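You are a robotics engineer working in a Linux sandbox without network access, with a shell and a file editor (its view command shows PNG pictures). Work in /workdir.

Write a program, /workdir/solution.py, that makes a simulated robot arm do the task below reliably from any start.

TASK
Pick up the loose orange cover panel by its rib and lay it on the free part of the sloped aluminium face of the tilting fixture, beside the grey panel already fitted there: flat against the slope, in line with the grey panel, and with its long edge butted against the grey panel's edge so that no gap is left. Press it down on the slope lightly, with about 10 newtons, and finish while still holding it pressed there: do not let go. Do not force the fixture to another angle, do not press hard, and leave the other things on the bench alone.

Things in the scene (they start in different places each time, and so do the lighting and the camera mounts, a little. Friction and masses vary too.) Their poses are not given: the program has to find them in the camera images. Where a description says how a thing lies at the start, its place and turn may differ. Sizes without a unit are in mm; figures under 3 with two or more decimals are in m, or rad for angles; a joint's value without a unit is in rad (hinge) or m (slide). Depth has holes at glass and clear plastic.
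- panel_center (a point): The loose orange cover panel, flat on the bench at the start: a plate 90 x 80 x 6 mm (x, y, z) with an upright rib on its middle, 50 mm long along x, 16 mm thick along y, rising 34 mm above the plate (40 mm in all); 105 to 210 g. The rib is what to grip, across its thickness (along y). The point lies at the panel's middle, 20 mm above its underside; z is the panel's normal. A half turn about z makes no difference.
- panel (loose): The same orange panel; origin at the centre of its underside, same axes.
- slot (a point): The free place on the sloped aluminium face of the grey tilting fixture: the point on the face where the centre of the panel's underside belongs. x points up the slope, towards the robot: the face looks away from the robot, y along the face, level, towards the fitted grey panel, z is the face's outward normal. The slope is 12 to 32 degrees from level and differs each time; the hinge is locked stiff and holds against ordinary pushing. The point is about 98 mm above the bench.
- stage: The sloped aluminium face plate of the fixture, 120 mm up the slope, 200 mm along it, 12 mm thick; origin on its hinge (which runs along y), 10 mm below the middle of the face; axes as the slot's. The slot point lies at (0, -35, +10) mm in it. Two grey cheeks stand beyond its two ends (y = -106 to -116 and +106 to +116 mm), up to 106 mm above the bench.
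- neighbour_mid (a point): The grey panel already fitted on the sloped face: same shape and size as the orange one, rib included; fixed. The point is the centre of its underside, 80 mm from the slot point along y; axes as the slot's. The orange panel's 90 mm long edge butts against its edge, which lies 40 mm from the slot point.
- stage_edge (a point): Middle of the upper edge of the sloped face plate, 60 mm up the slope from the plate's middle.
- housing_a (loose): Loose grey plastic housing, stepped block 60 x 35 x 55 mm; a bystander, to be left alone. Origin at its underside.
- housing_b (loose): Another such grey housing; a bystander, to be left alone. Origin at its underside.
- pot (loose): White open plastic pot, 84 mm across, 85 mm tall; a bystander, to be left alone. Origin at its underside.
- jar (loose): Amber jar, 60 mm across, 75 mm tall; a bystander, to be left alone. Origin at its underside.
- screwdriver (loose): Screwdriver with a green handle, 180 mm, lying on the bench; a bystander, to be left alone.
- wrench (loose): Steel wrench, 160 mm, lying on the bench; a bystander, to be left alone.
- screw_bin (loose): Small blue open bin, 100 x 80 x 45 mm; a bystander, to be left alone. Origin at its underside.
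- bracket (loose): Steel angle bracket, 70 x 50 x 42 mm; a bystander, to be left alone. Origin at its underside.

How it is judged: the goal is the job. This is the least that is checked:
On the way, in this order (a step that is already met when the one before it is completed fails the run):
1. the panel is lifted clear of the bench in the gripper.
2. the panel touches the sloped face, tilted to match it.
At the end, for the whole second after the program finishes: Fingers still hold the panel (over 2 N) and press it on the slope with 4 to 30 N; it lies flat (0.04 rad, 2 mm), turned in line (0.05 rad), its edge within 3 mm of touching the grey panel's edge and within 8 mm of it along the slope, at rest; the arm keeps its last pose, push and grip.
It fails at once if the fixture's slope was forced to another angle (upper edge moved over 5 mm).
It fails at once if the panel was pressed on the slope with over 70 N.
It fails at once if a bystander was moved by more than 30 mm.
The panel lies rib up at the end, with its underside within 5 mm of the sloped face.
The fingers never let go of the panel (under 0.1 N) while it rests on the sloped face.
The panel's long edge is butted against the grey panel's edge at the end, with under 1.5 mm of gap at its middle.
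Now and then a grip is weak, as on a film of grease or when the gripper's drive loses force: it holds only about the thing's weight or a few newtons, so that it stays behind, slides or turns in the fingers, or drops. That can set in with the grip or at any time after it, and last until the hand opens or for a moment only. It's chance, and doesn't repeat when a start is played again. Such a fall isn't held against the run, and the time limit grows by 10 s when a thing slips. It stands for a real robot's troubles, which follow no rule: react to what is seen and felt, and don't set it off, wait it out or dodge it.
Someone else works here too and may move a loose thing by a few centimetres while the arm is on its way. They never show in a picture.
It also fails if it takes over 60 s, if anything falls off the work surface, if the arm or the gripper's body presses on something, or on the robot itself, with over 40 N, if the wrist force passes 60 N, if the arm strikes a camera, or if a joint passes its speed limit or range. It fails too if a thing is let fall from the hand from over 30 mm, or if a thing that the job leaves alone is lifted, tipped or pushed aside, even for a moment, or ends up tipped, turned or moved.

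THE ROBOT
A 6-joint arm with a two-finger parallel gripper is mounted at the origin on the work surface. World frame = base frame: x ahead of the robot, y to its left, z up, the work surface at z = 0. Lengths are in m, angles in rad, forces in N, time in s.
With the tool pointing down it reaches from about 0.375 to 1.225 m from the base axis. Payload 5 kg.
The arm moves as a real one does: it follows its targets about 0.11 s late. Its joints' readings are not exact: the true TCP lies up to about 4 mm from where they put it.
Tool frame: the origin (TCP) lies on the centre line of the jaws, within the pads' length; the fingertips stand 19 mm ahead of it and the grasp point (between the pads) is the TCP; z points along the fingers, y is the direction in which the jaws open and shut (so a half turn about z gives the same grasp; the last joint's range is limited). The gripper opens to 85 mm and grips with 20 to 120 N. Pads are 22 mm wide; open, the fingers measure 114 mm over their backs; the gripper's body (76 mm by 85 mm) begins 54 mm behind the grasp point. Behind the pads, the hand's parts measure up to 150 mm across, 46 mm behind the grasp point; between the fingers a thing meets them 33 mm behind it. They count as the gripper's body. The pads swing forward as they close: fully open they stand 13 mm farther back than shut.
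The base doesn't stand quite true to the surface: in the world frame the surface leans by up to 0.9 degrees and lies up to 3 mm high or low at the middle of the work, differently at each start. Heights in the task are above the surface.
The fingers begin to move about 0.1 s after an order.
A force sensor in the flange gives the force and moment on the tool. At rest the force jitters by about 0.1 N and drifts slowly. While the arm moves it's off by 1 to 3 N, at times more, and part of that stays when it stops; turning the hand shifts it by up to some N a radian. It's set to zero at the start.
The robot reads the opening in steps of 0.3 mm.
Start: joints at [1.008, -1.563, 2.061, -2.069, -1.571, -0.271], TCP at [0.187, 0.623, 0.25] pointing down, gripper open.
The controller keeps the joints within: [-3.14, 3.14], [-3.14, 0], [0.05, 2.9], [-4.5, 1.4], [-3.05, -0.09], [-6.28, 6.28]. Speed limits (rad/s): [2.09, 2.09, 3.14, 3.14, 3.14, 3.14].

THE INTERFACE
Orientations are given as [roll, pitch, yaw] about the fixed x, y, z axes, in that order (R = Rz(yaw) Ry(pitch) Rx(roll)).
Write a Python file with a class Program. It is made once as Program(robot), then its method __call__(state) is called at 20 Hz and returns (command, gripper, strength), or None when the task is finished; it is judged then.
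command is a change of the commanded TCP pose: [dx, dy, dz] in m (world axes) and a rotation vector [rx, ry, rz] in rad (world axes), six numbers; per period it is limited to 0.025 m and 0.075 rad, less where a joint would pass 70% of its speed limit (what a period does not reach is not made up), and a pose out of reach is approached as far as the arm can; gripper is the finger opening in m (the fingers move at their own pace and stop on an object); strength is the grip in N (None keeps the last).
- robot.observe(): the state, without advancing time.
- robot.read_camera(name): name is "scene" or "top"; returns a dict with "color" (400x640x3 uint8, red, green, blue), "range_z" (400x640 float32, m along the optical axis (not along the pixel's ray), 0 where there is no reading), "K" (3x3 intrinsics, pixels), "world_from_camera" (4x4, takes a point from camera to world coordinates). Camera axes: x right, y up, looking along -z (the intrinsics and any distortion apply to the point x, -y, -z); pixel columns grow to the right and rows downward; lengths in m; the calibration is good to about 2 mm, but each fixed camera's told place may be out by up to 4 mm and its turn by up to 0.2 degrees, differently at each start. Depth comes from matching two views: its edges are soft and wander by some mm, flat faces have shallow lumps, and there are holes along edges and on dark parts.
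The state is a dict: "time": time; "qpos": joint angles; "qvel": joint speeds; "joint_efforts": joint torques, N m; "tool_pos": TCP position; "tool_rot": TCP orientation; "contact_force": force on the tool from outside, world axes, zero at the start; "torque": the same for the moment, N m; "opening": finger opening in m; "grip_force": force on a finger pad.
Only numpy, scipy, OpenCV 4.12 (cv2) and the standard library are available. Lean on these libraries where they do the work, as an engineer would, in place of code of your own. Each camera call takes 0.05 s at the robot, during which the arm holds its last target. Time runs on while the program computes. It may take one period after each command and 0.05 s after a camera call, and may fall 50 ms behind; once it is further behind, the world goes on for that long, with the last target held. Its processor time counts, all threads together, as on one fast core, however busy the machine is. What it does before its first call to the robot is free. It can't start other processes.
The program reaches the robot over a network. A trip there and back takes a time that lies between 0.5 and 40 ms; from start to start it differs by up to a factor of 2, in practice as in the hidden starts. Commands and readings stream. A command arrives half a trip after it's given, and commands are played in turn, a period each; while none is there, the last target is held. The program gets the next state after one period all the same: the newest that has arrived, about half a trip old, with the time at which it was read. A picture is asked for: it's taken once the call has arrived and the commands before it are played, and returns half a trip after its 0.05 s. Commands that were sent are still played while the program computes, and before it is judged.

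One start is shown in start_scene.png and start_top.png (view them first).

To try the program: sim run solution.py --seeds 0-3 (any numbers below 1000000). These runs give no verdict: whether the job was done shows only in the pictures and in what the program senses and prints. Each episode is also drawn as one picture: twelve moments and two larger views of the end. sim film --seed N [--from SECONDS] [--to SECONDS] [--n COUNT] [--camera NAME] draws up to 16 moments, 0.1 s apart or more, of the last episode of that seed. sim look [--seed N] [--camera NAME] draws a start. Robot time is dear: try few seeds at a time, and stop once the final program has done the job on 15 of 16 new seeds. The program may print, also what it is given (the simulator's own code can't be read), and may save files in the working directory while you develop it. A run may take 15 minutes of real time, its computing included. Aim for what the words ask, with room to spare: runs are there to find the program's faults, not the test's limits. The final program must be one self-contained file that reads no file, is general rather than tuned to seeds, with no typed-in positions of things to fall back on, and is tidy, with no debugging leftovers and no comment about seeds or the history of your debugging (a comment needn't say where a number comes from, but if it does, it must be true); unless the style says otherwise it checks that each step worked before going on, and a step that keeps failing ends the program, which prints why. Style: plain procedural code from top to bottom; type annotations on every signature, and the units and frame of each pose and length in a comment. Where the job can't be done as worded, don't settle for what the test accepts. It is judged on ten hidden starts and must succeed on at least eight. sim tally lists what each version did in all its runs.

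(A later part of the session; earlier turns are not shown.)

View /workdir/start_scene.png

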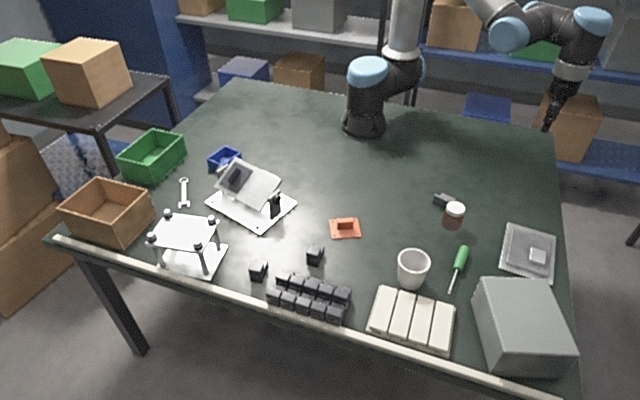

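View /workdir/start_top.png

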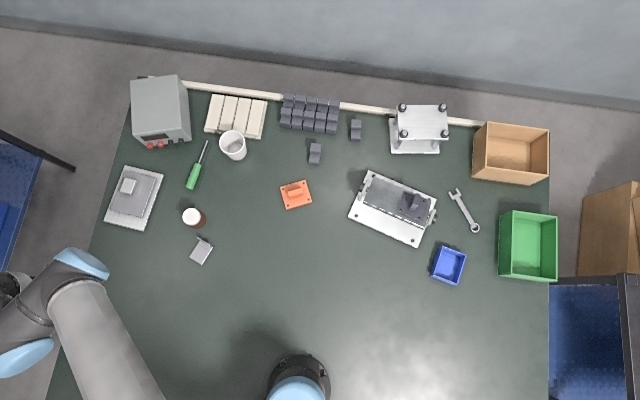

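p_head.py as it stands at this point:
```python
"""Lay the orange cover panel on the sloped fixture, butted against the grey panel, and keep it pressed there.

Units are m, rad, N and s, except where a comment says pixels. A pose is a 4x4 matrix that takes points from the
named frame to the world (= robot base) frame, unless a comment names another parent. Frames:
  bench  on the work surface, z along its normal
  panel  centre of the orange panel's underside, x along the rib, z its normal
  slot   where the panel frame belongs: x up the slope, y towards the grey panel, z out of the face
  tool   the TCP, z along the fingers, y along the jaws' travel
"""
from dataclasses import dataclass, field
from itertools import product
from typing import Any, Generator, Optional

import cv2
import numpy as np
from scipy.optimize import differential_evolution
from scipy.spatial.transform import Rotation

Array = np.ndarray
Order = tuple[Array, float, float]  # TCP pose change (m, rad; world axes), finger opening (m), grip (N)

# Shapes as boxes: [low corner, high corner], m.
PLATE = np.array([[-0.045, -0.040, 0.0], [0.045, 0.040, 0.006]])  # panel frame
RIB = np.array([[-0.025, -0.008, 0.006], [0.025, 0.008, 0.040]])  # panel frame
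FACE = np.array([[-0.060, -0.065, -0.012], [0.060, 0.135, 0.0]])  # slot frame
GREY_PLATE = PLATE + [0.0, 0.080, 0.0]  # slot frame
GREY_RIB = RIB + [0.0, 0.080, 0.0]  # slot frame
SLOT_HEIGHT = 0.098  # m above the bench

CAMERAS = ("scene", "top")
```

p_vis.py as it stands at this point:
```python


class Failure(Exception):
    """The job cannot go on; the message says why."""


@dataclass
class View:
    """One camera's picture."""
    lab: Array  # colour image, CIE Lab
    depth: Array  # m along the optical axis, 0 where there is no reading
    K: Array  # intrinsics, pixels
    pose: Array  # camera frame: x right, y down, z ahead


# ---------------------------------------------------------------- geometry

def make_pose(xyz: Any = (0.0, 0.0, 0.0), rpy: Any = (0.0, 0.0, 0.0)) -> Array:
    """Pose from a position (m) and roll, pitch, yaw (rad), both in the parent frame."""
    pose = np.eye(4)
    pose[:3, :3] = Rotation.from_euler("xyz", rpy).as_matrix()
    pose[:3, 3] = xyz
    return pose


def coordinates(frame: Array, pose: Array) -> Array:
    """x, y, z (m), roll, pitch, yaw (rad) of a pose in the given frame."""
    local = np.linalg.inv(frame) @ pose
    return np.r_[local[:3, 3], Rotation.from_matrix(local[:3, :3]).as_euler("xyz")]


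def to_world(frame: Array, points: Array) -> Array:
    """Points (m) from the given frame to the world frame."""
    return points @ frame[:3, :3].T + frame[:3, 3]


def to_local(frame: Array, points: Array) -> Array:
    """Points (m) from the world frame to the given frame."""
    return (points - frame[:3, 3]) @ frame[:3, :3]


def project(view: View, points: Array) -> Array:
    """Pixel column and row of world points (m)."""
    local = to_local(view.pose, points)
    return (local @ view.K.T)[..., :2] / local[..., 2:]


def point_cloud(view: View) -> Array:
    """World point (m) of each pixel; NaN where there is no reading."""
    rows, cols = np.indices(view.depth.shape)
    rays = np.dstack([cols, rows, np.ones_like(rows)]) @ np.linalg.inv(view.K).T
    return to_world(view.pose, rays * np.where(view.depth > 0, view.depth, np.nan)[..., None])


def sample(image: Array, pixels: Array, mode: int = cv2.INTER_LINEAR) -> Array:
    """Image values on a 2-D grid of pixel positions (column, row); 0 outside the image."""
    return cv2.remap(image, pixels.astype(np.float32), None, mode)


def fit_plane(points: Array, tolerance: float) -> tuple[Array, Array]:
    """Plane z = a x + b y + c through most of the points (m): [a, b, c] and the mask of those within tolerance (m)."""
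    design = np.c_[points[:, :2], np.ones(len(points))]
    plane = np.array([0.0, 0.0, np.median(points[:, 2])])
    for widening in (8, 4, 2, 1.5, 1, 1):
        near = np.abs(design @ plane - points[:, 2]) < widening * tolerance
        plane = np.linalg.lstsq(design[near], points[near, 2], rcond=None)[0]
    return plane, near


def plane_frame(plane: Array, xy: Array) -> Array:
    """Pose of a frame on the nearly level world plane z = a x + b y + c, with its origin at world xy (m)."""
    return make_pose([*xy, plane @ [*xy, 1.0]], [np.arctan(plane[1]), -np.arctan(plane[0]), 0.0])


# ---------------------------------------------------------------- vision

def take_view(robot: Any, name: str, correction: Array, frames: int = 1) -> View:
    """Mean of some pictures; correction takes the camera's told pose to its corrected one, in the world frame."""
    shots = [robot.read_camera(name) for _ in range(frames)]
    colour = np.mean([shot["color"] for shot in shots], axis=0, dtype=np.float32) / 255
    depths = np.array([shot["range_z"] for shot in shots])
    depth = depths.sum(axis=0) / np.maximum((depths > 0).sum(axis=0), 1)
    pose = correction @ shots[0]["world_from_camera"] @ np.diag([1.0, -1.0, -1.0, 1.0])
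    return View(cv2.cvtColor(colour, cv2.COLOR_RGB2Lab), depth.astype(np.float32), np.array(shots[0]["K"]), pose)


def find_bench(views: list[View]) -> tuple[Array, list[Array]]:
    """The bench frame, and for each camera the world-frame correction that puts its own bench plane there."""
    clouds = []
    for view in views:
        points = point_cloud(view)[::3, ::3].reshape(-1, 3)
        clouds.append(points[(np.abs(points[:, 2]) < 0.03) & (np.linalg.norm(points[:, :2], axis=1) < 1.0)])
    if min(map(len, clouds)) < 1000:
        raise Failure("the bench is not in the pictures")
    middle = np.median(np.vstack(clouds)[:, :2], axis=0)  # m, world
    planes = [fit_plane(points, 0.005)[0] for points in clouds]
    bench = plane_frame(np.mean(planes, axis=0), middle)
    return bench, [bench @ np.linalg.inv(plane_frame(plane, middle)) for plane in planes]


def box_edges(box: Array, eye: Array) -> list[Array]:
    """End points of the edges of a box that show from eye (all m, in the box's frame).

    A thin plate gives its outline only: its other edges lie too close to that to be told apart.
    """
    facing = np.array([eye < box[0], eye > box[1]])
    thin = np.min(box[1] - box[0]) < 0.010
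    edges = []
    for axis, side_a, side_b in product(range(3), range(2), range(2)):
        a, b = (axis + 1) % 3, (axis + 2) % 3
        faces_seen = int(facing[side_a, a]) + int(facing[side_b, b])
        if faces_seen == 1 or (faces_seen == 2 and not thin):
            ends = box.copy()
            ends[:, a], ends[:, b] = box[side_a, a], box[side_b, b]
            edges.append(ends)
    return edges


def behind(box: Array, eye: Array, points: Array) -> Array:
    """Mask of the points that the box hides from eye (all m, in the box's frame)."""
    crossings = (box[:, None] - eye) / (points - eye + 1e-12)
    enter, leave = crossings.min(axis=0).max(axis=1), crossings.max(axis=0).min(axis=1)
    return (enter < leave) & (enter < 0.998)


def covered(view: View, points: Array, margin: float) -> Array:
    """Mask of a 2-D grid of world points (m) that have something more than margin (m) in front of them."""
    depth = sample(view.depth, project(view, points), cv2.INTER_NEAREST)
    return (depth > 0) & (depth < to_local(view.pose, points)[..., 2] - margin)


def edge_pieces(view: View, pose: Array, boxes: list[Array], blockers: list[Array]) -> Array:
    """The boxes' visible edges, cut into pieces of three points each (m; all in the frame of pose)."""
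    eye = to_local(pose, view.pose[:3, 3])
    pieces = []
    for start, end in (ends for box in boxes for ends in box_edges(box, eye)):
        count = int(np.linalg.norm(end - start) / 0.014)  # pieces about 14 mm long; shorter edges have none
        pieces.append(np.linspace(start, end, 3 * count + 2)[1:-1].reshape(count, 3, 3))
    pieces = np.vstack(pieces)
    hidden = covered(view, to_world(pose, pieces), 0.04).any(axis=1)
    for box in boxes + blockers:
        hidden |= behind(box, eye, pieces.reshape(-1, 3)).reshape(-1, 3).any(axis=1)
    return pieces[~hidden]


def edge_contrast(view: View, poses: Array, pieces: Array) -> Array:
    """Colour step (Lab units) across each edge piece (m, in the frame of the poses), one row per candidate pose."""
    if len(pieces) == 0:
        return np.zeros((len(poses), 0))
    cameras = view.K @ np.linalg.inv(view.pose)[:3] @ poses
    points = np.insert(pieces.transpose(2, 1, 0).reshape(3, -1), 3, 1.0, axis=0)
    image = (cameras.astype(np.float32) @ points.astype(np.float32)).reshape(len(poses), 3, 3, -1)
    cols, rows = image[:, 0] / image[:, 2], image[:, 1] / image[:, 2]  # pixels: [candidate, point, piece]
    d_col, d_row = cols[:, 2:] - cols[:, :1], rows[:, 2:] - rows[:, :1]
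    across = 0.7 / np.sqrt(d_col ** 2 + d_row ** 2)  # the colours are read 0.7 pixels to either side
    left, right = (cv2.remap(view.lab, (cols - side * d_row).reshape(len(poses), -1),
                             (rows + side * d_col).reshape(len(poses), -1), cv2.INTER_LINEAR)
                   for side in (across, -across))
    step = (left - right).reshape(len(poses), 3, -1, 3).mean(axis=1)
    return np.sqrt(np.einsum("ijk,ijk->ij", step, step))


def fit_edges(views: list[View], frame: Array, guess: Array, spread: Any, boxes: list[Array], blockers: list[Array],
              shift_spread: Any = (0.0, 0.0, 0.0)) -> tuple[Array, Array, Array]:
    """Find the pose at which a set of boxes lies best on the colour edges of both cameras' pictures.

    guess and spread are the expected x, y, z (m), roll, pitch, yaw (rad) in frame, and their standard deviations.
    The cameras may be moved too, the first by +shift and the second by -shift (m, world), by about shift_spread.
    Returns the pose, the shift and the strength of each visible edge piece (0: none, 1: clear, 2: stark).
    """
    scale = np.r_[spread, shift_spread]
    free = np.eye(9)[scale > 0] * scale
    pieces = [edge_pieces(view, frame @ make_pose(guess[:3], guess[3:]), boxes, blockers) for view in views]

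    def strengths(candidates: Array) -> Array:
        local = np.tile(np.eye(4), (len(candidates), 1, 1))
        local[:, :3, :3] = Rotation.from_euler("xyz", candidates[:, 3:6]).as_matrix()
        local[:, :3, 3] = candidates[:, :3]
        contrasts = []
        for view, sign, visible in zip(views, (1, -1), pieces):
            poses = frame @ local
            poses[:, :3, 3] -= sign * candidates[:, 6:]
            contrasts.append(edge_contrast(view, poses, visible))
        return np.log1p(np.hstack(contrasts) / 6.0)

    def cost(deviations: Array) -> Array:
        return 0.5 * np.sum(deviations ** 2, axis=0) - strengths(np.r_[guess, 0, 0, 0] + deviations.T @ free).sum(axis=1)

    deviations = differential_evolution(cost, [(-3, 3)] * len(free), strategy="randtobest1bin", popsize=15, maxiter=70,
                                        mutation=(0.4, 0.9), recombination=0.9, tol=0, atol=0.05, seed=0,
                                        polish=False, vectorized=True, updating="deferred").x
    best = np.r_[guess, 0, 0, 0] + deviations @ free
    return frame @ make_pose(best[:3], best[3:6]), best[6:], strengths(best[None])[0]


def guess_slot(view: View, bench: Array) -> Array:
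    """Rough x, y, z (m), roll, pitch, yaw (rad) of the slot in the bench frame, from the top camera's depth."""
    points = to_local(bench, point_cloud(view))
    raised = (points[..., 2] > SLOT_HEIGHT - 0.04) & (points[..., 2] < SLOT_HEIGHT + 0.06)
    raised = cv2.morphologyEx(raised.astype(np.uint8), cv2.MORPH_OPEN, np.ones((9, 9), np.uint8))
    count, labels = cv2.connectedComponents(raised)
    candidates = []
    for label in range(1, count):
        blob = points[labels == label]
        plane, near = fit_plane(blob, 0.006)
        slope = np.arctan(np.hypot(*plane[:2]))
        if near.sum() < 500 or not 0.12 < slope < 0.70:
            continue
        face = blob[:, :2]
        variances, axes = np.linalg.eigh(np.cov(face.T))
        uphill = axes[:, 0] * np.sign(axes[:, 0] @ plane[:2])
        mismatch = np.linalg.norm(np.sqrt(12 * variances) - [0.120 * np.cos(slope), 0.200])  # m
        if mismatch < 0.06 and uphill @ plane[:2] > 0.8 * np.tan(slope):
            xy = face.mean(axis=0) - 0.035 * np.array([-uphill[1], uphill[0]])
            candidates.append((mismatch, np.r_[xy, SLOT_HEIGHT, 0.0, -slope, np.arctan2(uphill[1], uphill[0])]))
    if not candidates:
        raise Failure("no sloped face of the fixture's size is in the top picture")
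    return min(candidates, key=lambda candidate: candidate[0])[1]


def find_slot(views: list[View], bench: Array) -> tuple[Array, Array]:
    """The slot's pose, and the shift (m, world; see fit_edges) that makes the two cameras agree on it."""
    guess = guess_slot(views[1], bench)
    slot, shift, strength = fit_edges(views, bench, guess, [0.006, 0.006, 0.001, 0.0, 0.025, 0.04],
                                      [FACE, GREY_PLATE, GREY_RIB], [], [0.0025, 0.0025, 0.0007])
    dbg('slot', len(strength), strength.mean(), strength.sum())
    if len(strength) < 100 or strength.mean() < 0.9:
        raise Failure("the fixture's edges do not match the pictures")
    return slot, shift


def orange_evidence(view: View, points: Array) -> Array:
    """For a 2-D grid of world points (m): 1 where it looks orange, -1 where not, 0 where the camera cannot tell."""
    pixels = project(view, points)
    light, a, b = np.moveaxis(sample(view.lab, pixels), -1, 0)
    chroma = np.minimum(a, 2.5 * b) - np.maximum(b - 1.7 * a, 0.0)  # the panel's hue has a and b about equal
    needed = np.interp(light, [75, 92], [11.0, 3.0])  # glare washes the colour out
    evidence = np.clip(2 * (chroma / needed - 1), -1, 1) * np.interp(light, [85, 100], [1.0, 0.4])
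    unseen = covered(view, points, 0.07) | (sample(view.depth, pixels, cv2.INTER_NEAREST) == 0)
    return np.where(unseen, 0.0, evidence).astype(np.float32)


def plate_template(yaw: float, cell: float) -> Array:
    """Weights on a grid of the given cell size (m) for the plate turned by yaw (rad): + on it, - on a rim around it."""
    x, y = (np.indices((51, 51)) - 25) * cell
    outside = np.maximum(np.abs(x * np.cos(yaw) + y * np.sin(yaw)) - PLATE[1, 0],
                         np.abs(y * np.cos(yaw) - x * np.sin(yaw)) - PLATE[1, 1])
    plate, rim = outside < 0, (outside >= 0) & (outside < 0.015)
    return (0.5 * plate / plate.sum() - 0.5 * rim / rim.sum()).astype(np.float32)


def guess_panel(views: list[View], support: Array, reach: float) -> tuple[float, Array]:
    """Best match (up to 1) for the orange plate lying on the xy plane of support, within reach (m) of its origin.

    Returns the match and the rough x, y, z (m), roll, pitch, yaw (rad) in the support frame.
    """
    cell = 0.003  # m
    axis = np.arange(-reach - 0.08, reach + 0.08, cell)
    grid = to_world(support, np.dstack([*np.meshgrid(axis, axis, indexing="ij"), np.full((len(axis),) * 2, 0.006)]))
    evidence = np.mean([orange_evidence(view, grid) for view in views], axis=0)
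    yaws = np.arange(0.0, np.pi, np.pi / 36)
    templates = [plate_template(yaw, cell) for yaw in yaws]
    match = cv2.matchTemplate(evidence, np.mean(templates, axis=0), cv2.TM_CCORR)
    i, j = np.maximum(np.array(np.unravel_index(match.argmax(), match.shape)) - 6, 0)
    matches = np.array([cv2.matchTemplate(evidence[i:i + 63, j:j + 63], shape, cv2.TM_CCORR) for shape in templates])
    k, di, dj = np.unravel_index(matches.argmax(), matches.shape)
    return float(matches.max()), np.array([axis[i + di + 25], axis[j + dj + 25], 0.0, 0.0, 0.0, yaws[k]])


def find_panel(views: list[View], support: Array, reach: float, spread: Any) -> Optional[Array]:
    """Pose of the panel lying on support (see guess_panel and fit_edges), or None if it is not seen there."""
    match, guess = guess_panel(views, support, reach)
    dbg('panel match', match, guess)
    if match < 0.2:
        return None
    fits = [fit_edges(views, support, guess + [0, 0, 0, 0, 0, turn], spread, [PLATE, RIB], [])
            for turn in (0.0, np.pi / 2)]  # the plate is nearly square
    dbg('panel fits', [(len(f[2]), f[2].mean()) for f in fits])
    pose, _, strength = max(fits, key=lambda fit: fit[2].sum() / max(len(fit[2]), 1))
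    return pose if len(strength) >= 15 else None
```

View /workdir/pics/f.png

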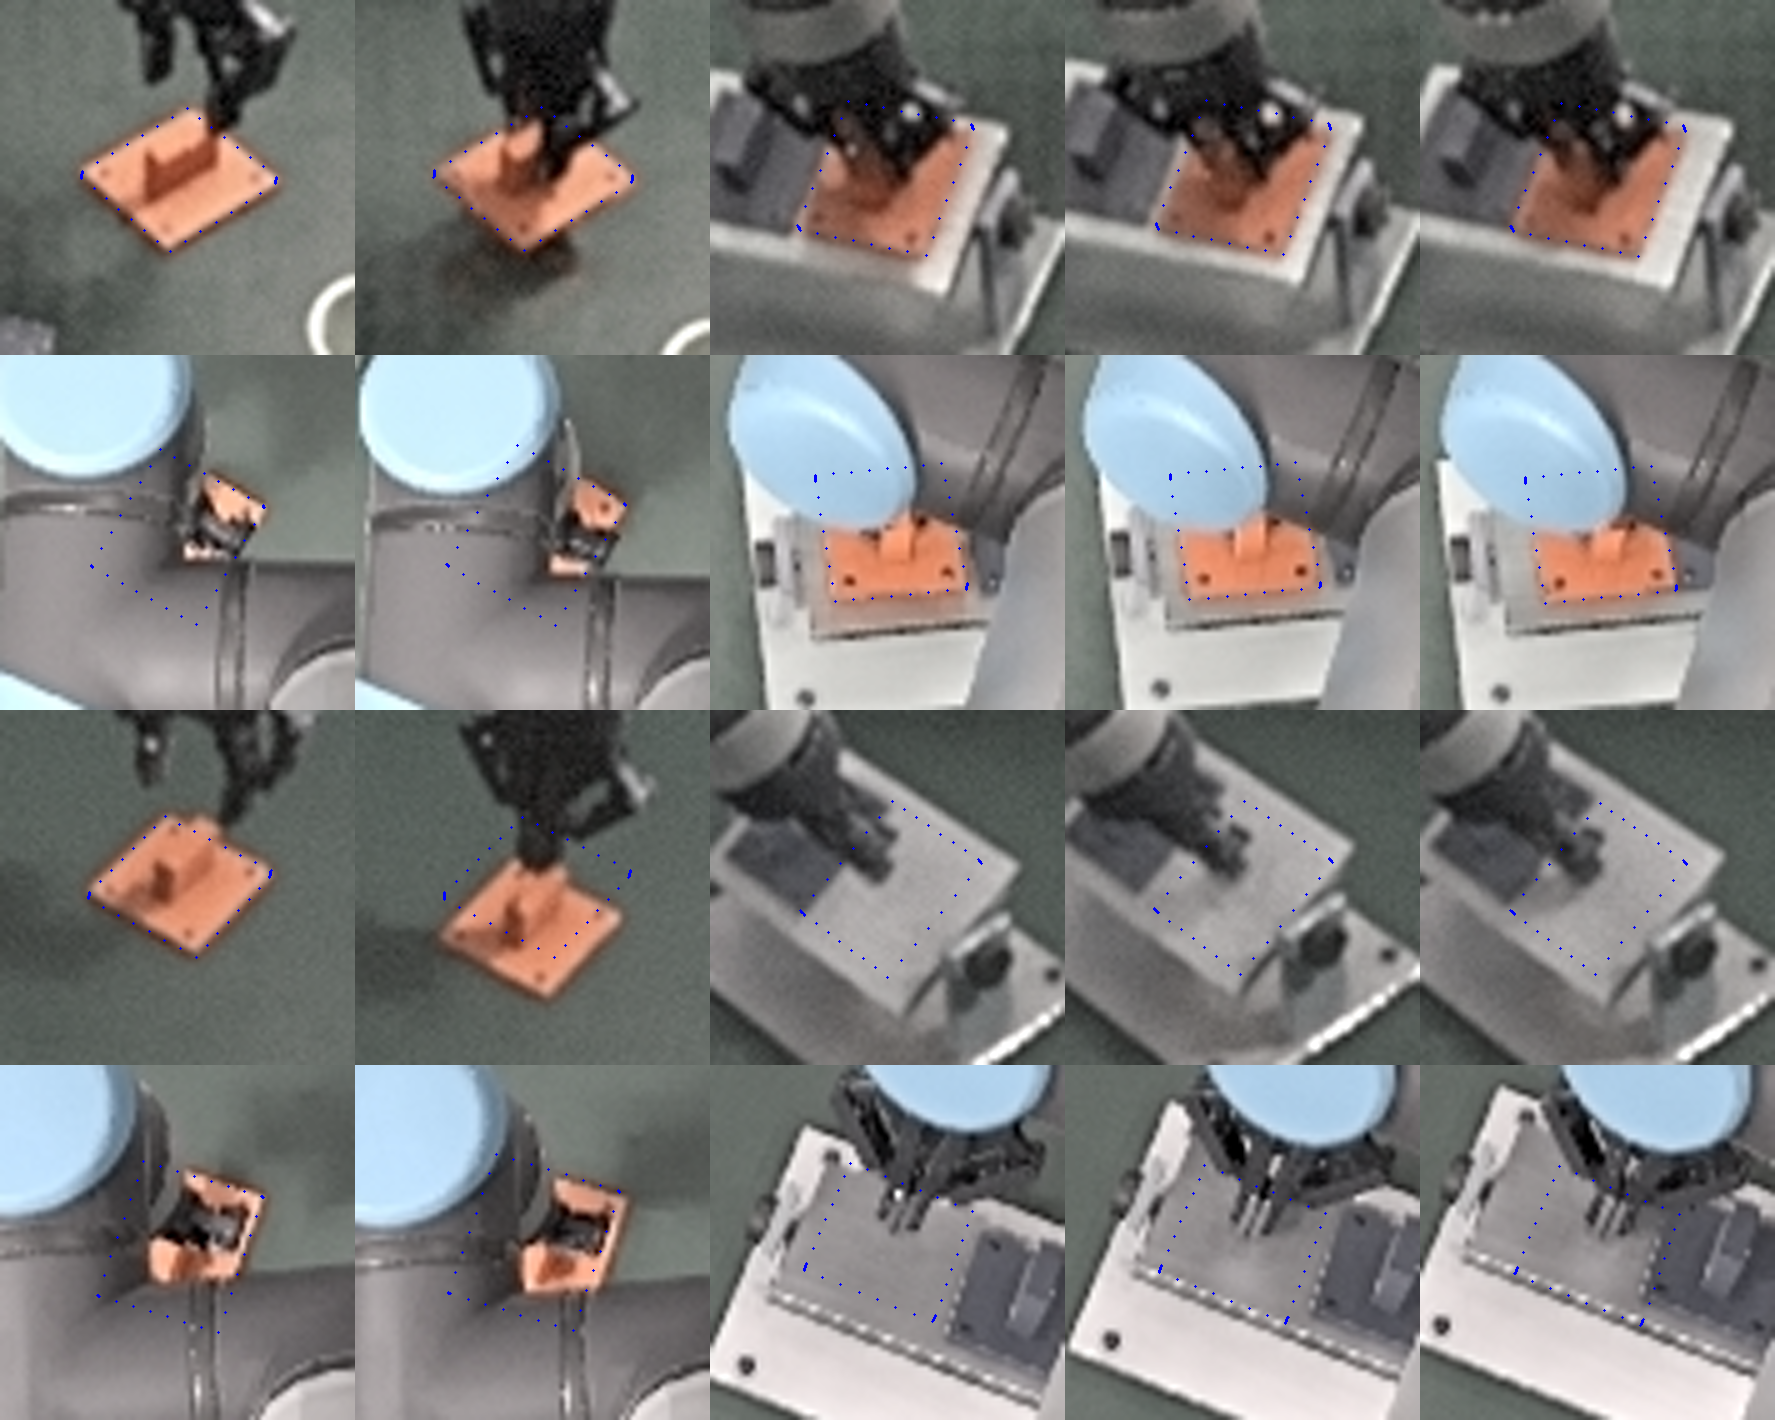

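```bash
cd /workdir; python3 - <<'E'
h=open('p_head.py').read()
h=h.replace("from dataclasses import dataclass, field","from dataclasses import dataclass, field")
h=h.replace('''CAMERAS = ("scene", "top")
''','''HAND = [np.array([[-0.014, -0.030, -0.040], [0.014, 0.030, 0.019]]),  # tool frame: fingers,
        np.array([[-0.020, -0.062, -0.090], [0.020, 0.062, -0.025]]),  # their links
        np.array([[-0.042, -0.045, -0.250], [0.042, 0.045, -0.050]])]  # and the body

CAMERAS = ("scene", "top")
PERIOD = 0.05  # s
TRAVEL_HEIGHT = 0.20  # m, empty TCP above the bench
CARRY_HEIGHT = 0.15  # m, panel's underside above the bench; clears the fixture's cheeks
GRASP_HEIGHT = 0.025  # m, TCP above the panel's underside when the fingertips stand on the plate
OPEN = 0.048  # m, finger opening that stays within the plate's outline
GRIP = 80.0  # N
PRESS = 10.0  # N, on the slope at the end
LIGHT_PRESS = 6.0  # N, on the slope while the panel is being moved
ATTEMPTS = 5
''')
open('p_head.py','w').write(h)
s=open('p_vis.py').read()
s=s.replace('''@dataclass
class View:''','''class Retry(Exception):
    """This attempt went wrong, but picking the panel up afresh may work; the message says why."""


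@dataclass
class View:''')
s=s.replace('''

# ---------------------------------------------------------------- geometry''','''

@dataclass
class Cell:
    """The robot, what it was last told, and what is known about the scene."""
    robot: Any
    state: dict
    target: Array  # commanded tool pose
    opening: float  # commanded finger opening, m
    corrections: list[Array] = field(default_factory=lambda: [np.eye(4), np.eye(4)])  # see take_view
    bench: Optional[Array] = None  # pose
    slot: Optional[Array] = None  # pose
    grasp: Optional[Array] = None  # tool pose in the panel frame while the panel is held
    zero: Array = field(default_factory=lambda: np.zeros(6))  # unloaded force (N) and moment (N m), world axes


Steps = Generator[Order, None, Any]  # yields one order per period


# ---------------------------------------------------------------- geometry''')
s=s.replace('''def project(''','''def half_turn_towards(pose: Array, other: Array) -> Array:
    """No turn or a half turn about z, whichever brings the x axis of pose nearer to that of the other pose."""
    return make_pose(rpy=(0.0, 0.0, 0.0 if pose[:3, 0] @ other[:3, 0] > 0 else np.pi))


def at_height(bench: Array, pose: Array, height: float) -> Array:
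    """The pose, moved along the bench's normal to the given height (m) above the bench."""
    return make_pose((height - to_local(bench, pose[:3, 3])[2]) * bench[:3, 2]) @ pose


def project(''')
open('p_vis.py','w').write(s)
E
cat > p_act.py <<'E'


def look(cell: Cell, frames: int = 1) -> list[View]:
    """Both cameras' views, each the mean of some pictures."""
    return [take_view(cell.robot, name, correction, frames) for name, correction in zip(CAMERAS, cell.corrections)]


def survey(cell: Cell) -> list[View]:
    """Find the bench and the slot, bring the two cameras into agreement on them, and return their corrected views."""
    views = look(cell, 2)
    cell.bench, levelling = find_bench(views)
    for view, correction in zip(views, levelling):
        view.pose = correction @ view.pose
    cell.slot, shift = find_slot(views, cell.bench)
    shifts = [make_pose(shift), make_pose(-shift)]
    for view, correction in zip(views, shifts):
        view.pose = correction @ view.pose
    cell.corrections = [second @ first for first, second in zip(levelling, shifts)]
    return views


def see_held_panel(cell: Cell, views: list[View], spread: Any) -> Optional[Array]:
    """Where the cameras see the held panel: x, y, z (m), roll, pitch, yaw (rad) relative to where the arm puts it.

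    spread is as in fit_edges. Returns None if the panel's edges do not show there.
    """
    hand = [np.sort(to_world(cell.grasp, box), axis=0) for box in HAND]  # panel frame
    pose, _, strength = fit_edges(views, held_pose(cell), np.zeros(6), spread, [PLATE], [RIB, *hand])
    dbg('held', cell.state['time'], coordinates(held_pose(cell), pose), len(strength), strength.mean())
    return coordinates(held_pose(cell), pose) if len(strength) >= 8 and strength.mean() > 0.9 else None


def check_grasp(cell: Cell) -> Optional[Array]:
    """As see_held_panel, for a panel in the air that may have slid or turned between the pads."""
    views = look(cell)
    offset = see_held_panel(cell, views, [0.007, 0.003, 0.008, 0.0, 0.15, 0.0])
    if offset is not None and abs(offset[4]) < 0.08:  # too slight a turn to tell from none
        offset = see_held_panel(cell, views, [0.005, 0.003, 0.008, 0.0, 0.0, 0.0])
    return offset


# ---------------------------------------------------------------- motion

def tool_pose(state: dict) -> Array:
    """The tool's pose as the joints report it."""
    return make_pose(state["tool_pos"], state["tool_rot"])


def held_pose(cell: Cell) -> Array:
    """The held panel's pose as the joints report it."""
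    return tool_pose(cell.state) @ np.linalg.inv(cell.grasp)


def load(cell: Cell, frame: Array) -> Array:
    """Force (N) and moment about the flange (N m) on the tool since the last tare, in the frame's axes."""
    reading = np.r_[cell.state["contact_force"], cell.state["torque"]]
    return ((reading - cell.zero).reshape(2, 3) @ frame[:3, :3]).ravel()


def grip_is_firm(cell: Cell) -> bool:
    """Whether the pads are on the rib's two sides with about the force asked for."""
    return abs(cell.state["opening"] - 2 * RIB[1, 1]) < 0.004 and cell.state["grip_force"] > 0.5 * GRIP


def difference(start: Array, goal: Array) -> Array:
    """Translation (m) and rotation vector (rad) from one pose to another, world axes."""
    return np.r_[goal[:3, 3] - start[:3, 3], Rotation.from_matrix(goal[:3, :3] @ start[:3, :3].T).as_rotvec()]


def step(cell: Cell, goal: Array) -> Steps:
    """Command a nearby tool pose for one period; raises Retry if the held panel has left the fingers."""
    change, cell.target = difference(cell.target, goal), goal
    yield change, cell.opening, GRIP
    if cell.grasp is not None and cell.state["opening"] < RIB[1, 1]:
        cell.grasp = None
        raise Retry("the panel slipped out of the fingers")


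def wait(cell: Cell, seconds: float) -> Steps:
    """Hold the last target."""
    for _ in range(round(seconds / PERIOD)):
        yield from step(cell, cell.target)


def tare(cell: Cell) -> Steps:
    """Come to rest and take the load there as zero: the sensor's zero shifts whenever the hand turns."""
    yield from wait(cell, 0.15)
    readings = []
    for _ in range(4):
        yield from wait(cell, PERIOD)
        readings.append(np.r_[cell.state["contact_force"], cell.state["torque"]])
    cell.zero = np.mean(readings, axis=0)


def move(cell: Cell, goal: Array, speed: float = 0.35, force_limit: float = np.inf) -> Steps:
    """Move the tool smoothly in a straight line to a pose, at up to speed (m/s).

    Returns False if it stopped and eased off because the force changed by more than force_limit (N).
    """
    start, first_force = cell.target, cell.state["contact_force"]
    change = difference(start, goal)
    length, angle = np.linalg.norm(change[:3]), np.linalg.norm(change[3:])
    seconds = max(np.pi / 2 * length / speed, np.pi / 2 * angle / 1.2, np.sqrt(4.0 * length), PERIOD)
    for share in 0.5 - 0.5 * np.cos(np.linspace(0.0, np.pi, int(seconds / PERIOD) + 2)[1:]):
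        pose = make_pose(start[:3, 3] + share * change[:3])
        pose[:3, :3] = Rotation.from_rotvec(share * change[3:]).as_matrix() @ start[:3, :3]
        yield from step(cell, pose)
        if np.linalg.norm(cell.state["contact_force"] - first_force) > force_limit:
            yield from step(cell, tool_pose(cell.state))
            return False
    return True


def touch(cell: Cell, surface: Array, travel: float) -> Steps:
    """Creep along the -z axis of the surface's pose for up to travel (m); returns whether something was touched."""
    stride = 0.0003  # m per period
    for _ in range(int(travel / stride)):
        yield from step(cell, make_pose(-stride * surface[:3, 2]) @ cell.target)
        if load(cell, surface)[2] > 3.0:
            return True
    return False


def give_way(excess: float) -> float:
    """Travel (m) in one period that relieves an excess force (N); suits a contact of about 12 N/mm."""
    return float(np.clip(1.0e-5 * excess * (1.0 + 0.15 * abs(excess)), -0.0003, 0.0003))


def press(cell: Cell, surface: Array, force: float) -> Steps:
    """Move along the z axis of the surface's pose until it pushes back with force (N); returns whether it does."""
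    steady = 0
    for _ in range(round(8.0 / PERIOD)):
        excess = load(cell, surface)[2] - force
        steady = steady + 1 if abs(excess) < 1.2 else 0
        if steady == 4:
            return True
        yield from step(cell, make_pose(give_way(excess) * surface[:3, 2]) @ cell.target)
    return False


def release(cell: Cell) -> Steps:
    """Open the fingers and rise to travel height."""
    cell.grasp, cell.opening = None, OPEN
    yield from wait(cell, 0.4)
    yield from move(cell, cell.target @ make_pose((0.0, 0.0, -0.035)))
    yield from move(cell, at_height(cell.bench, cell.target, TRAVEL_HEIGHT))


# ---------------------------------------------------------------- picking up

def search(cell: Cell, views: list[View]) -> Optional[Array]:
    """Pose of the panel lying anywhere on the bench or on the sloped face, or None."""
    panel = find_panel(views, cell.bench, 0.6, [0.003, 0.003, 0.0, 0.0, 0.0, 0.05])
    return panel if panel is not None else find_panel(views, cell.slot, 0.05, [0.003, 0.003, 0.0, 0.0, 0.0, 0.05])


def approach(cell: Cell, panel: Array) -> Steps:
    """Bring the open fingers over the rib, following the panel if it has been moved; returns the panel's pose."""
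    hover = make_pose((0.0, 0.0, 0.085), (np.pi, 0.0, 0.0))  # tool in the panel frame
    cell.opening = OPEN
    panel = panel @ half_turn_towards(panel, cell.target)
    yield from move(cell, at_height(cell.bench, panel @ hover, TRAVEL_HEIGHT), 0.45)
    for _ in range(4):
        if not (yield from move(cell, panel @ hover, 0.2, 15.0)):
            raise Retry("the hand met something above the panel")
        yield from wait(cell, 0.15)
        seen = find_panel(look(cell), panel, 0.10, [0.003, 0.003, 0.0, 0.0, 0.0, 0.05])
        if seen is None:
            raise Retry("the panel is no longer seen under the hand")
        seen = seen @ half_turn_towards(seen, panel)
        moved = difference(panel, seen)
        dbg('moved', cell.state['time'], moved)
        if np.linalg.norm(moved[:3]) < 0.004 and np.linalg.norm(moved[3:]) < 0.08:
            return panel
        panel = seen
    raise Retry("the panel does not stay in one place")


def grip(cell: Cell, panel: Array) -> Steps:
    """Grip the rib with the fingertips standing on the plate, so that pressing does not rely on friction."""
    grasp = make_pose((0.0, 0.0, GRASP_HEIGHT), (np.pi, 0.0, 0.0))
    if not (yield from move(cell, panel @ make_pose((0.0, 0.0, 0.010)) @ grasp, 0.05, 6.0)):
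        raise Retry("the fingers met something on the way down")
    cell.opening = 0.021  # m; centres the rib loosely
    yield from wait(cell, 0.15)
    yield from tare(cell)
    if not ((yield from touch(cell, panel, 0.022)) and (yield from press(cell, panel, 3.0))):
        raise Retry("the fingertips did not find the plate")
    dbg('plate at', cell.state['time'], coordinates(panel, tool_pose(cell.state))[:3])
    cell.opening = 0.0
    yield from wait(cell, 0.45)
    dbg('grip', cell.state['opening'], cell.state['grip_force'], load(cell, panel))
    if not grip_is_firm(cell):
        raise Retry("no firm grip on the rib")
    cell.grasp = grasp


def lift(cell: Cell) -> Steps:
    """Lift the panel to carrying height and check that it came along without slipping."""
    yield from move(cell, at_height(cell.bench, held_pose(cell), CARRY_HEIGHT) @ cell.grasp, 0.25)
    yield from wait(cell, 0.15)
    offset = check_grasp(cell)
    if not grip_is_firm(cell) or (offset is not None and (offset[2] < -0.014 or abs(offset[4]) > 0.15)):
        raise Retry("the panel is slipping in the fingers")


def put_back(cell: Cell, place: Array) -> Steps:
    """Set the held panel down on the bench at the given panel pose."""
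    place = place @ half_turn_towards(place, held_pose(cell))
    yield from move(cell, at_height(cell.bench, held_pose(cell), CARRY_HEIGHT) @ cell.grasp)
    yield from move(cell, at_height(cell.bench, place, CARRY_HEIGHT) @ cell.grasp)
    yield from move(cell, at_height(cell.bench, place, 0.035) @ cell.grasp, 0.25, 15.0)
    yield from tare(cell)
    if (yield from move(cell, at_height(cell.bench, place, 0.008) @ cell.grasp, 0.03, 4.0)):
        yield from touch(cell, cell.bench, 0.02)


# ---------------------------------------------------------------- placing

def shifted(cell: Cell, xyz: Any = (0.0, 0.0, 0.0), rpy: Any = (0.0, 0.0, 0.0)) -> Array:
    """The tool target with the held panel moved along the slot's axes (m) and turned about its own (rad)."""
    panel = cell.target @ np.linalg.inv(cell.grasp)
    return make_pose(cell.slot[:3, :3] @ xyz) @ panel @ make_pose(rpy=rpy) @ cell.grasp


def land(cell: Cell) -> Steps:
    """Carry the panel over and set it on the face, tilted to match and a little apart from the grey panel."""
    cell.grasp = half_turn_towards(held_pose(cell), cell.slot) @ cell.grasp
    hover = cell.slot @ make_pose((0.0, -0.009, 0.025))  # panel pose
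    yield from move(cell, at_height(cell.bench, hover, CARRY_HEIGHT) @ cell.grasp)
    yield from move(cell, hover @ cell.grasp, 0.08, 8.0)
    yield from wait(cell, 0.15)
    offset = check_grasp(cell)
    if offset is not None:
        cell.grasp = np.linalg.inv(make_pose(offset[:3], offset[3:])) @ cell.grasp
    yield from move(cell, cell.slot @ make_pose((0.0, -0.007, 0.009)) @ cell.grasp, 0.05, 8.0)
    yield from tare(cell)
    if not ((yield from touch(cell, cell.slot, 0.025)) and (yield from press(cell, cell.slot, LIGHT_PRESS))):
        raise Retry("the panel did not come down on the sloped face")
    dbg('landed', cell.state['time'], coordinates(cell.slot, held_pose(cell)))


def rock(cell: Cell, turn: float, rise: float) -> Steps:
    """Pitch the pressed panel by turn (rad), expecting it to rise (m); returns its height (m) and pitch (rad) in the slot frame."""
    yield from move(cell, shifted(cell, (0.0, 0.0, rise), (0.0, turn / 2, 0.0)))
    yield from move(cell, shifted(cell, (0.0, 0.0, 0.0), (0.0, turn / 2, 0.0)))
    if not (yield from press(cell, cell.slot, LIGHT_PRESS)):
        raise Retry("the press on the sloped face does not settle")
    return coordinates(cell.slot, held_pose(cell))[[2, 4]]


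def flatten(cell: Cell) -> Steps:
    """Find the true slope by touch: rocked on to either end, the panel's middle rises equally only if it began flat."""
    swing, arm = 0.04, PLATE[1, 0]  # rad, m
    for _ in range(4):
        height_a, pitch_a = yield from rock(cell, swing, arm * swing)
        height_b, pitch_b = yield from rock(cell, -2 * swing, 0.0)
        error = np.clip((height_b - height_a) / (2 * arm), -swing, swing)  # rad
        height, pitch = yield from rock(cell, swing + error, 0.0)
        dbg('rock', cell.state['time'], np.array([height_a, pitch_a, height_b, pitch_b, height, pitch, error]))
        if abs(error) < 0.02:
            return
    raise Retry("the panel does not come to lie flat")


def butt(cell: Cell, down: float, side: float, seconds: float) -> Steps:
    """Push the panel on the face with down (N) and towards the grey panel with side (N), turning it until their
    edges bear evenly. Returns whether all that settled within the given time."""
    loads, places = [], []
    for _ in range(round(seconds / PERIOD)):
        loads.append(load(cell, cell.slot))
        places.append(coordinates(cell.slot, held_pose(cell))[1])
        _, f_side, f_down, _, _, twist = np.mean(loads[-8:], axis=0)
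        if (len(loads) > 8 and abs(f_side + side) < 1.0 and abs(f_down - down) < 0.7 and abs(twist) < 0.025 * side
                and np.ptp(places[-8:]) < 0.0002):
            return True
        _, f_side, f_down, _, _, twist = loads[-1]
        turn = np.clip(0.004 * twist, -0.001, 0.001) if -f_side > 0.7 * side else 0.0  # rad
        yield from step(cell, shifted(cell, (0.0, give_way(f_side + side), give_way(f_down - down)), (0.0, 0.0, turn)))
    return False


def misplacement(cell: Cell) -> Array:
    """x, y (m) and yaw (rad) of the seated panel in the slot frame: as seen, or else as the joints report it."""
    offset = see_held_panel(cell, look(cell), [0.005, 0.003, 0.002, 0.0, 0.0, 0.015])
    offset = np.zeros(6) if offset is None else offset
    return coordinates(cell.slot, held_pose(cell) @ make_pose(offset[:3], offset[3:]))[[0, 1, 5]]


def seat(cell: Cell) -> Steps:
    """Slide the flat panel against the grey one and press it, until touch and cameras agree that it is in place."""
    for _ in range(3):
        butted = (yield from butt(cell, LIGHT_PRESS, 9.0, 8.0))
        dbg('butt', butted, cell.state['time'], coordinates(cell.slot, held_pose(cell)), load(cell, cell.slot))
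        butted = butted and (yield from butt(cell, PRESS, 4.5, 4.0))
        yield from wait(cell, 0.2)
        x, y, yaw = misplacement(cell)
        dbg('seat', butted, cell.state['time'], x, y, yaw, coordinates(cell.slot, held_pose(cell)), load(cell, cell.slot))
        yield from wait(cell, PERIOD)
        pressed = abs(load(cell, cell.slot)[2] - PRESS) < 2.5 and cell.state["grip_force"] > 2.0
        if butted and pressed and abs(x) < 0.004 and abs(y) < 0.004 and abs(yaw) < 0.04:
            return
        yield from move(cell, shifted(cell, (0.0, -0.003, 0.002)), 0.02)
        yield from move(cell, shifted(cell, (-x, 0.0, 0.0)), 0.02)
        yield from press(cell, cell.slot, LIGHT_PRESS)
    raise Failure("the panel does not settle in line against the grey panel")


# ---------------------------------------------------------------- the job

def do_job(cell: Cell) -> Steps:
    """The whole task; raises Failure if it cannot be done."""
    lookout = cell.target  # tool pose at which the arm hides nothing
    panel = search(cell, survey(cell))
    if panel is None:
        raise Failure("the orange panel is not in the pictures")
    free_place = panel
    for _ in range(ATTEMPTS):
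        try:
            panel = yield from approach(cell, panel)
            if to_local(cell.bench, panel[:3, 3])[2] < 0.005:
                free_place = panel
            yield from grip(cell, panel)
            yield from lift(cell)
            yield from land(cell)
            yield from flatten(cell)
            yield from seat(cell)
            return
        except Retry as reason:
            print(f"{cell.state['time']:.1f} s: {reason}")
        if cell.grasp is not None:
            with suppress(Retry):
                yield from put_back(cell, free_place)
        yield from release(cell)
        panel = search(cell, look(cell))
        if panel is None:
            yield from move(cell, lookout, 0.45)
            yield from wait(cell, 0.15)
            panel = search(cell, look(cell))
        if panel is None:
            raise Failure("the panel is not seen lying rib up on the bench or the fixture")
    raise Failure(f"all {ATTEMPTS} attempts went wrong")


class Program:
    """Plays the job's orders, one per call."""

    def __init__(self, robot: Any) -> None:
        state = robot.observe()
        self.cell = Cell(robot, state, tool_pose(state), state["opening"])
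        self.orders = do_job(self.cell)

    def __call__(self, state: dict) -> Optional[Order]:
        self.cell.state = state
        try:
            return next(self.orders, None)
        except Failure as reason:
            print(f"Stopped: {reason}")
            return None
E
sed -i 's/^from dataclasses/from contextlib import suppress\nfrom dataclasses/' p_head.py
cat > p_dbg.py <<'E'

import pickle,time
np.set_printoptions(precision=4,suppress=True,linewidth=170)
def dbg(*a): print(*[round(float(x),4) if isinstance(x,(float,np.floating)) else x for x in a])
_look=look;PICS=[];LOG=[]
def look(cell,frames=1):
    V=_look(cell,frames);PICS.append(([dict(vars(v)) for v in V],cell.state,cell.grasp));return V
_P=Program
class Program(_P):
    def __call__(s,st):
        o=_P.__call__(s,st);LOG.append((s.cell.target,st,s.cell.zero,s.cell.grasp))
        if o is None:
            fn=f'/workdir/data/r_{time.time():.3f}.pkl';print(fn, 'min grip', min([l[1]['grip_force'] for l in LOG if l[3] is not None]+[999]))
            pickle.dump(dict(log=LOG,pics=PICS,slot=s.cell.slot,bench=s.cell.bench,cor=s.cell.corrections),open(fn,'wb'))
        return o
E
cat p_head.py p_vis.py p_act.py p_dbg.py > dev.py; sim run dev.py --seeds 0-3
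```

```text
seed 0: ran (26.23 s, 0.17 s of it while the program computed)
  peaks (forces smoothed over 0.04 s; joint_speed as a share of its limit): {'wrist_N': 17.03, 'joint_speed': 0.62}
  printed:
    slot 198 1.2021 238.0218
    panel match 0.8302 [0.097  0.196  0.     0.     0.     2.7925]
    panel fits [(77, np.float32(1.310828)), (76, np.float32(0.81069237))]
    panel match 0.4601 [-0.003   0.      0.      0.      0.      0.0873]
    panel fits [(55, np.float32(1.326974)), (51, np.float32(0.9274447))]
    moved 3.575 [-0.     -0.0005 -0.      0.0001 -0.0004  0.039 ]
    plate at 9.9833 [-0.0001 -0.0001  0.0152]
    grip 0.015 81.4587 [ 0.0116  0.1931  7.4979  0.0406 -0.1017  0.0073]
    held 11.6333 [ 0.0046  0.0004  0.0096  0.     -0.0016 -0.    ] 14 1.3632
    held 11.6333 [ 0.0035 -0.      0.0106  0.      0.     -0.    ] 14 1.364
    held 14.1917 [ 0.0069  0.      0.0077  0.     -0.012   0.    ] 27 1.0698
    held 14.1917 [ 0.0063 -0.0001  0.0074 -0.      0.      0.    ] 27 1.0643
    landed 17.8 [-0.0003 -0.0069 -0.0007  0.0001  0.0012 -0.0001]
    rock 20.45 [ 0.0006  0.0407  0.001  -0.0383 -0.0007  0.0048  0.0041]
    butt True 23.75 [-0.0002  0.0006 -0.0007 -0.0006  0.0051  0.0022] [ 0.3802 -8.8322  5.7786 -2.1864 -0.255  -0.0128]
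    held 24.7 [-0.0015 -0.0003 -0.      0.      0.      0.0015] 26 1.1085
    seat True 24.7 -0.0018 0.0001 0.0035 [-0.0002  0.0004 -0.0008 -0.0001  0.0054  0.002 ] [ 2.4884 -4.2729  9.2117 -0.8555 -1.0738  0.0254]
    /workdir/data/r_1799215799.878.pkl min grip 78.95892290944175
seed 1: ran (22.73 s, 0.12 s of it while the program computed)
  peaks (forces smoothed over 0.04 s; joint_speed as a share of its limit): {'wrist_N': 17.62, 'joint_speed': 0.58}
  printed:
    slot 210 1.3226 277.737
    panel match 0.8131 [0.127  0.082  0.     0.     0.     2.5307]
    panel fits [(78, np.float32(1.3645855)), (77, np.float32(0.8106073))]
    panel match 0.4356 [-0.006 -0.003  0.     0.     0.     0.   ]
    panel fits [(42, np.float32(1.4284964)), (43, np.float32(1.0368866))]
    moved 3.6167 [ 0.0005  0.0001 -0.      0.0002 -0.      0.0175]
    plate at 7.925 [-0.0001 -0.0001  0.0282]
    grip 0.015 81.7062 [ 0.4777 -0.8137  7.2601  0.1517 -0.0988 -0.0006]
    held 9.475 [ 0.0029 -0.0002 -0.0009  0.     -0.0224 -0.    ] 13 1.3955
    held 9.475 [ 0.0016 -0.0004 -0.0007 -0.      0.      0.    ] 13 1.381
    held 11.6833 [ 0.001  -0.0001 -0.0031  0.     -0.0348 -0.    ] 22 1.0947
    held 11.6833 [-0.0002  0.     -0.0034  0.      0.     -0.    ] 22 1.0908
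    landed 14.4917 [-0.0003 -0.0068  0.0019  0.0003  0.0011 -0.0001]
    rock 17.0917 [ 0.0031  0.0404  0.0036 -0.0384  0.0019  0.0067  0.0061]
    butt True 20.0417 [-0.0002 -0.0001  0.0018 -0.0008  0.0068 -0.0053] [-1.0061 -8.4563  6.5185 -2.7716  0.3332  0.0429]
    held 21.1917 [-0.0028 -0.0002 -0.0012 -0.      0.      0.0072] 19 1.2118
    seat True 21.1917 -0.003 -0.0004 0.0021 [-0.0003 -0.0002  0.0018 -0.0001  0.0071 -0.0051] [ 1.6343 -4.9066 10.1092 -1.8533 -0.4845  0.0009]
    /workdir/data/r_1799215795.825.pkl min grip 78.51062905239814
seed 2: ran (23.77 s, 0.17 s of it while the program computed)
  peaks (forces smoothed over 0.04 s; joint_speed as a share of its limit): {'wrist_N': 21.23, 'joint_speed': 0.49}; upsets: ['panel was moved 19 mm at 2.4 s']
  printed:
    slot 208 1.2282 255.4608
    panel match 0.7567 [0.058  0.013  0.     0.     0.     0.8727]
    panel fits [(77, np.float32(1.3228735)), (75, np.float32(0.8772931))]
    panel match 0.4285 [ 0.003  -0.021   0.      0.      0.      3.0543]
    panel fits [(47, np.float32(1.3392571)), (44, np.float32(1.0790179))]
    moved 3.8167 [ 0.0152 -0.0106 -0.      0.0001  0.0002 -0.0165]
    panel match 0.3872 [ 0.003  -0.003   0.      0.      0.      3.0543]
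    panel fits [(41, np.float32(1.3482177)), (42, np.float32(1.0497128))]
    moved 4.425 [ 0.0001  0.0004  0.      0.      0.0001 -0.0042]
    plate at 9.1333 [ 0.     -0.0001  0.0276]
    grip 0.015 79.3964 [-0.6553  1.6686 11.2808  0.9106  0.1758  0.0333]
    held 10.6833 [ 0.0021 -0.001  -0.002  -0.     -0.0061 -0.    ] 18 1.4302
    held 10.6833 [ 0.002  -0.0009 -0.0022 -0.      0.     -0.    ] 18 1.4293
    held 13.2417 [-0.0032 -0.0003  0.0001 -0.     -0.0013 -0.    ] 29 1.1704
    held 13.2417 [-0.003  -0.0004 -0.     -0.      0.     -0.    ] 29 1.1696
    landed 16.15 [-0.0002 -0.0069  0.0019  0.0002  0.0009 -0.0001]
    rock 18.75 [ 0.0037  0.0404  0.0029 -0.039   0.0017 -0.0075 -0.0082]
    butt True 21.3 [-0.0004 -0.0004  0.0018 -0.0005 -0.0069 -0.0035] [-1.4821 -7.7345  5.6389 -1.8916  0.5484 -0.1576]
    held 22.25 [-0.0008  0.0001  0.0009  0.      0.      0.0015] 28 1.1197
    seat True 22.25 -0.0012 -0.0004 -0.0054 [-0.0004 -0.0005  0.0016 -0.     -0.0067 -0.007 ] [ 0.8586 -4.7783  9.7392 -0.9728 -0.2977 -0.0057]
    /workdir/data/r_1799215796.698.pkl min grip 78.73664994724095
seed 3: ran (25.04 s, 0.21 s of it while the program computed)
  peaks (forces smoothed over 0.04 s; joint_speed as a share of its limit): {'wrist_N': 21.14, 'joint_speed': 0.42}; upsets: ['panel was moved 25 mm at 1.7 s']
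  printed:
    slot 210 1.1856 248.9839
    panel match 0.8352 [0.088  0.133  0.     0.     0.     1.2217]
    panel fits [(76, np.float32(1.2610142)), (77, np.float32(0.8164148))]
    panel match 0.4225 [0.015  0.018  0.     0.     0.     3.0543]
    panel fits [(47, np.float32(1.2899145)), (39, np.float32(0.83675796))]
    moved 3.4833 [-0.0165  0.0236 -0.0002  0.0006  0.0001 -0.0359]
    panel match 0.5134 [-0.003  -0.006   0.      0.      0.      0.0873]
    panel fits [(52, np.float32(1.2221051)), (54, np.float32(0.86571497))]
    moved 4.1583 [ 0.0025 -0.002   0.     -0.0016 -0.0002  0.0946]
    panel match 0.5067 [ 0.     -0.003   0.      0.      0.      3.0543]
    panel fits [(52, np.float32(1.2036428)), (52, np.float32(0.9207379))]
    moved 4.625 [ 0.0006  0.0001  0.      0.0004  0.0001 -0.0244]
    plate at 9.95 [ 0.0001 -0.0001  0.0235]
    grip 0.015 78.3087 [-0.2564  1.2695 11.6165  0.8388  0.1062  0.0141]
    held 11.55 [0.0016 0.0019 0.0007 0.     0.014  0.    ] 19 1.5432
    held 11.55 [ 0.0019  0.0016  0.001  -0.      0.     -0.    ] 19 1.5416
    held 14.3667 [-0.0061  0.0022  0.0064  0.      0.0326  0.    ] 21 1.2615
    held 14.3667 [-0.0057  0.0022  0.0061 -0.      0.      0.    ] 21 1.25
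    landed 17.0917 [-0.0004 -0.0068  0.004   0.0004  0.0012 -0.0001]
    rock 19.7417 [ 0.0053  0.0403  0.0058 -0.0385  0.004   0.006   0.0055]
    butt True 22.2917 [-0.0001 -0.002   0.004  -0.0006  0.006   0.01  ] [ 1.3924 -8.695   6.8031 -2.3258 -0.0841 -0.0537]
    held 23.4917 [ 0.0029  0.0017 -0.0001  0.      0.     -0.0015] 18 1.1086
    seat True 23.4917 0.0026 -0.0004 0.0081 [-0.0002 -0.0021  0.0039  0.0001  0.0063  0.0096] [ 3.47   -4.6414 10.0636 -1.3159 -0.7416 -0.007 ]
    /workdir/data/r_1799215799.043.pkl min grip 77.70965337753296
seed 0 drawn, picture: /workdir/pics/film_14_0.png
seed 1 drawn, picture: /workdir/pics/film_14_1.png
seed 2 drawn, picture: /workdir/pics/film_14_2.png
seed 3 drawn, picture: /workdir/pics/film_14_3.png
4 run
```

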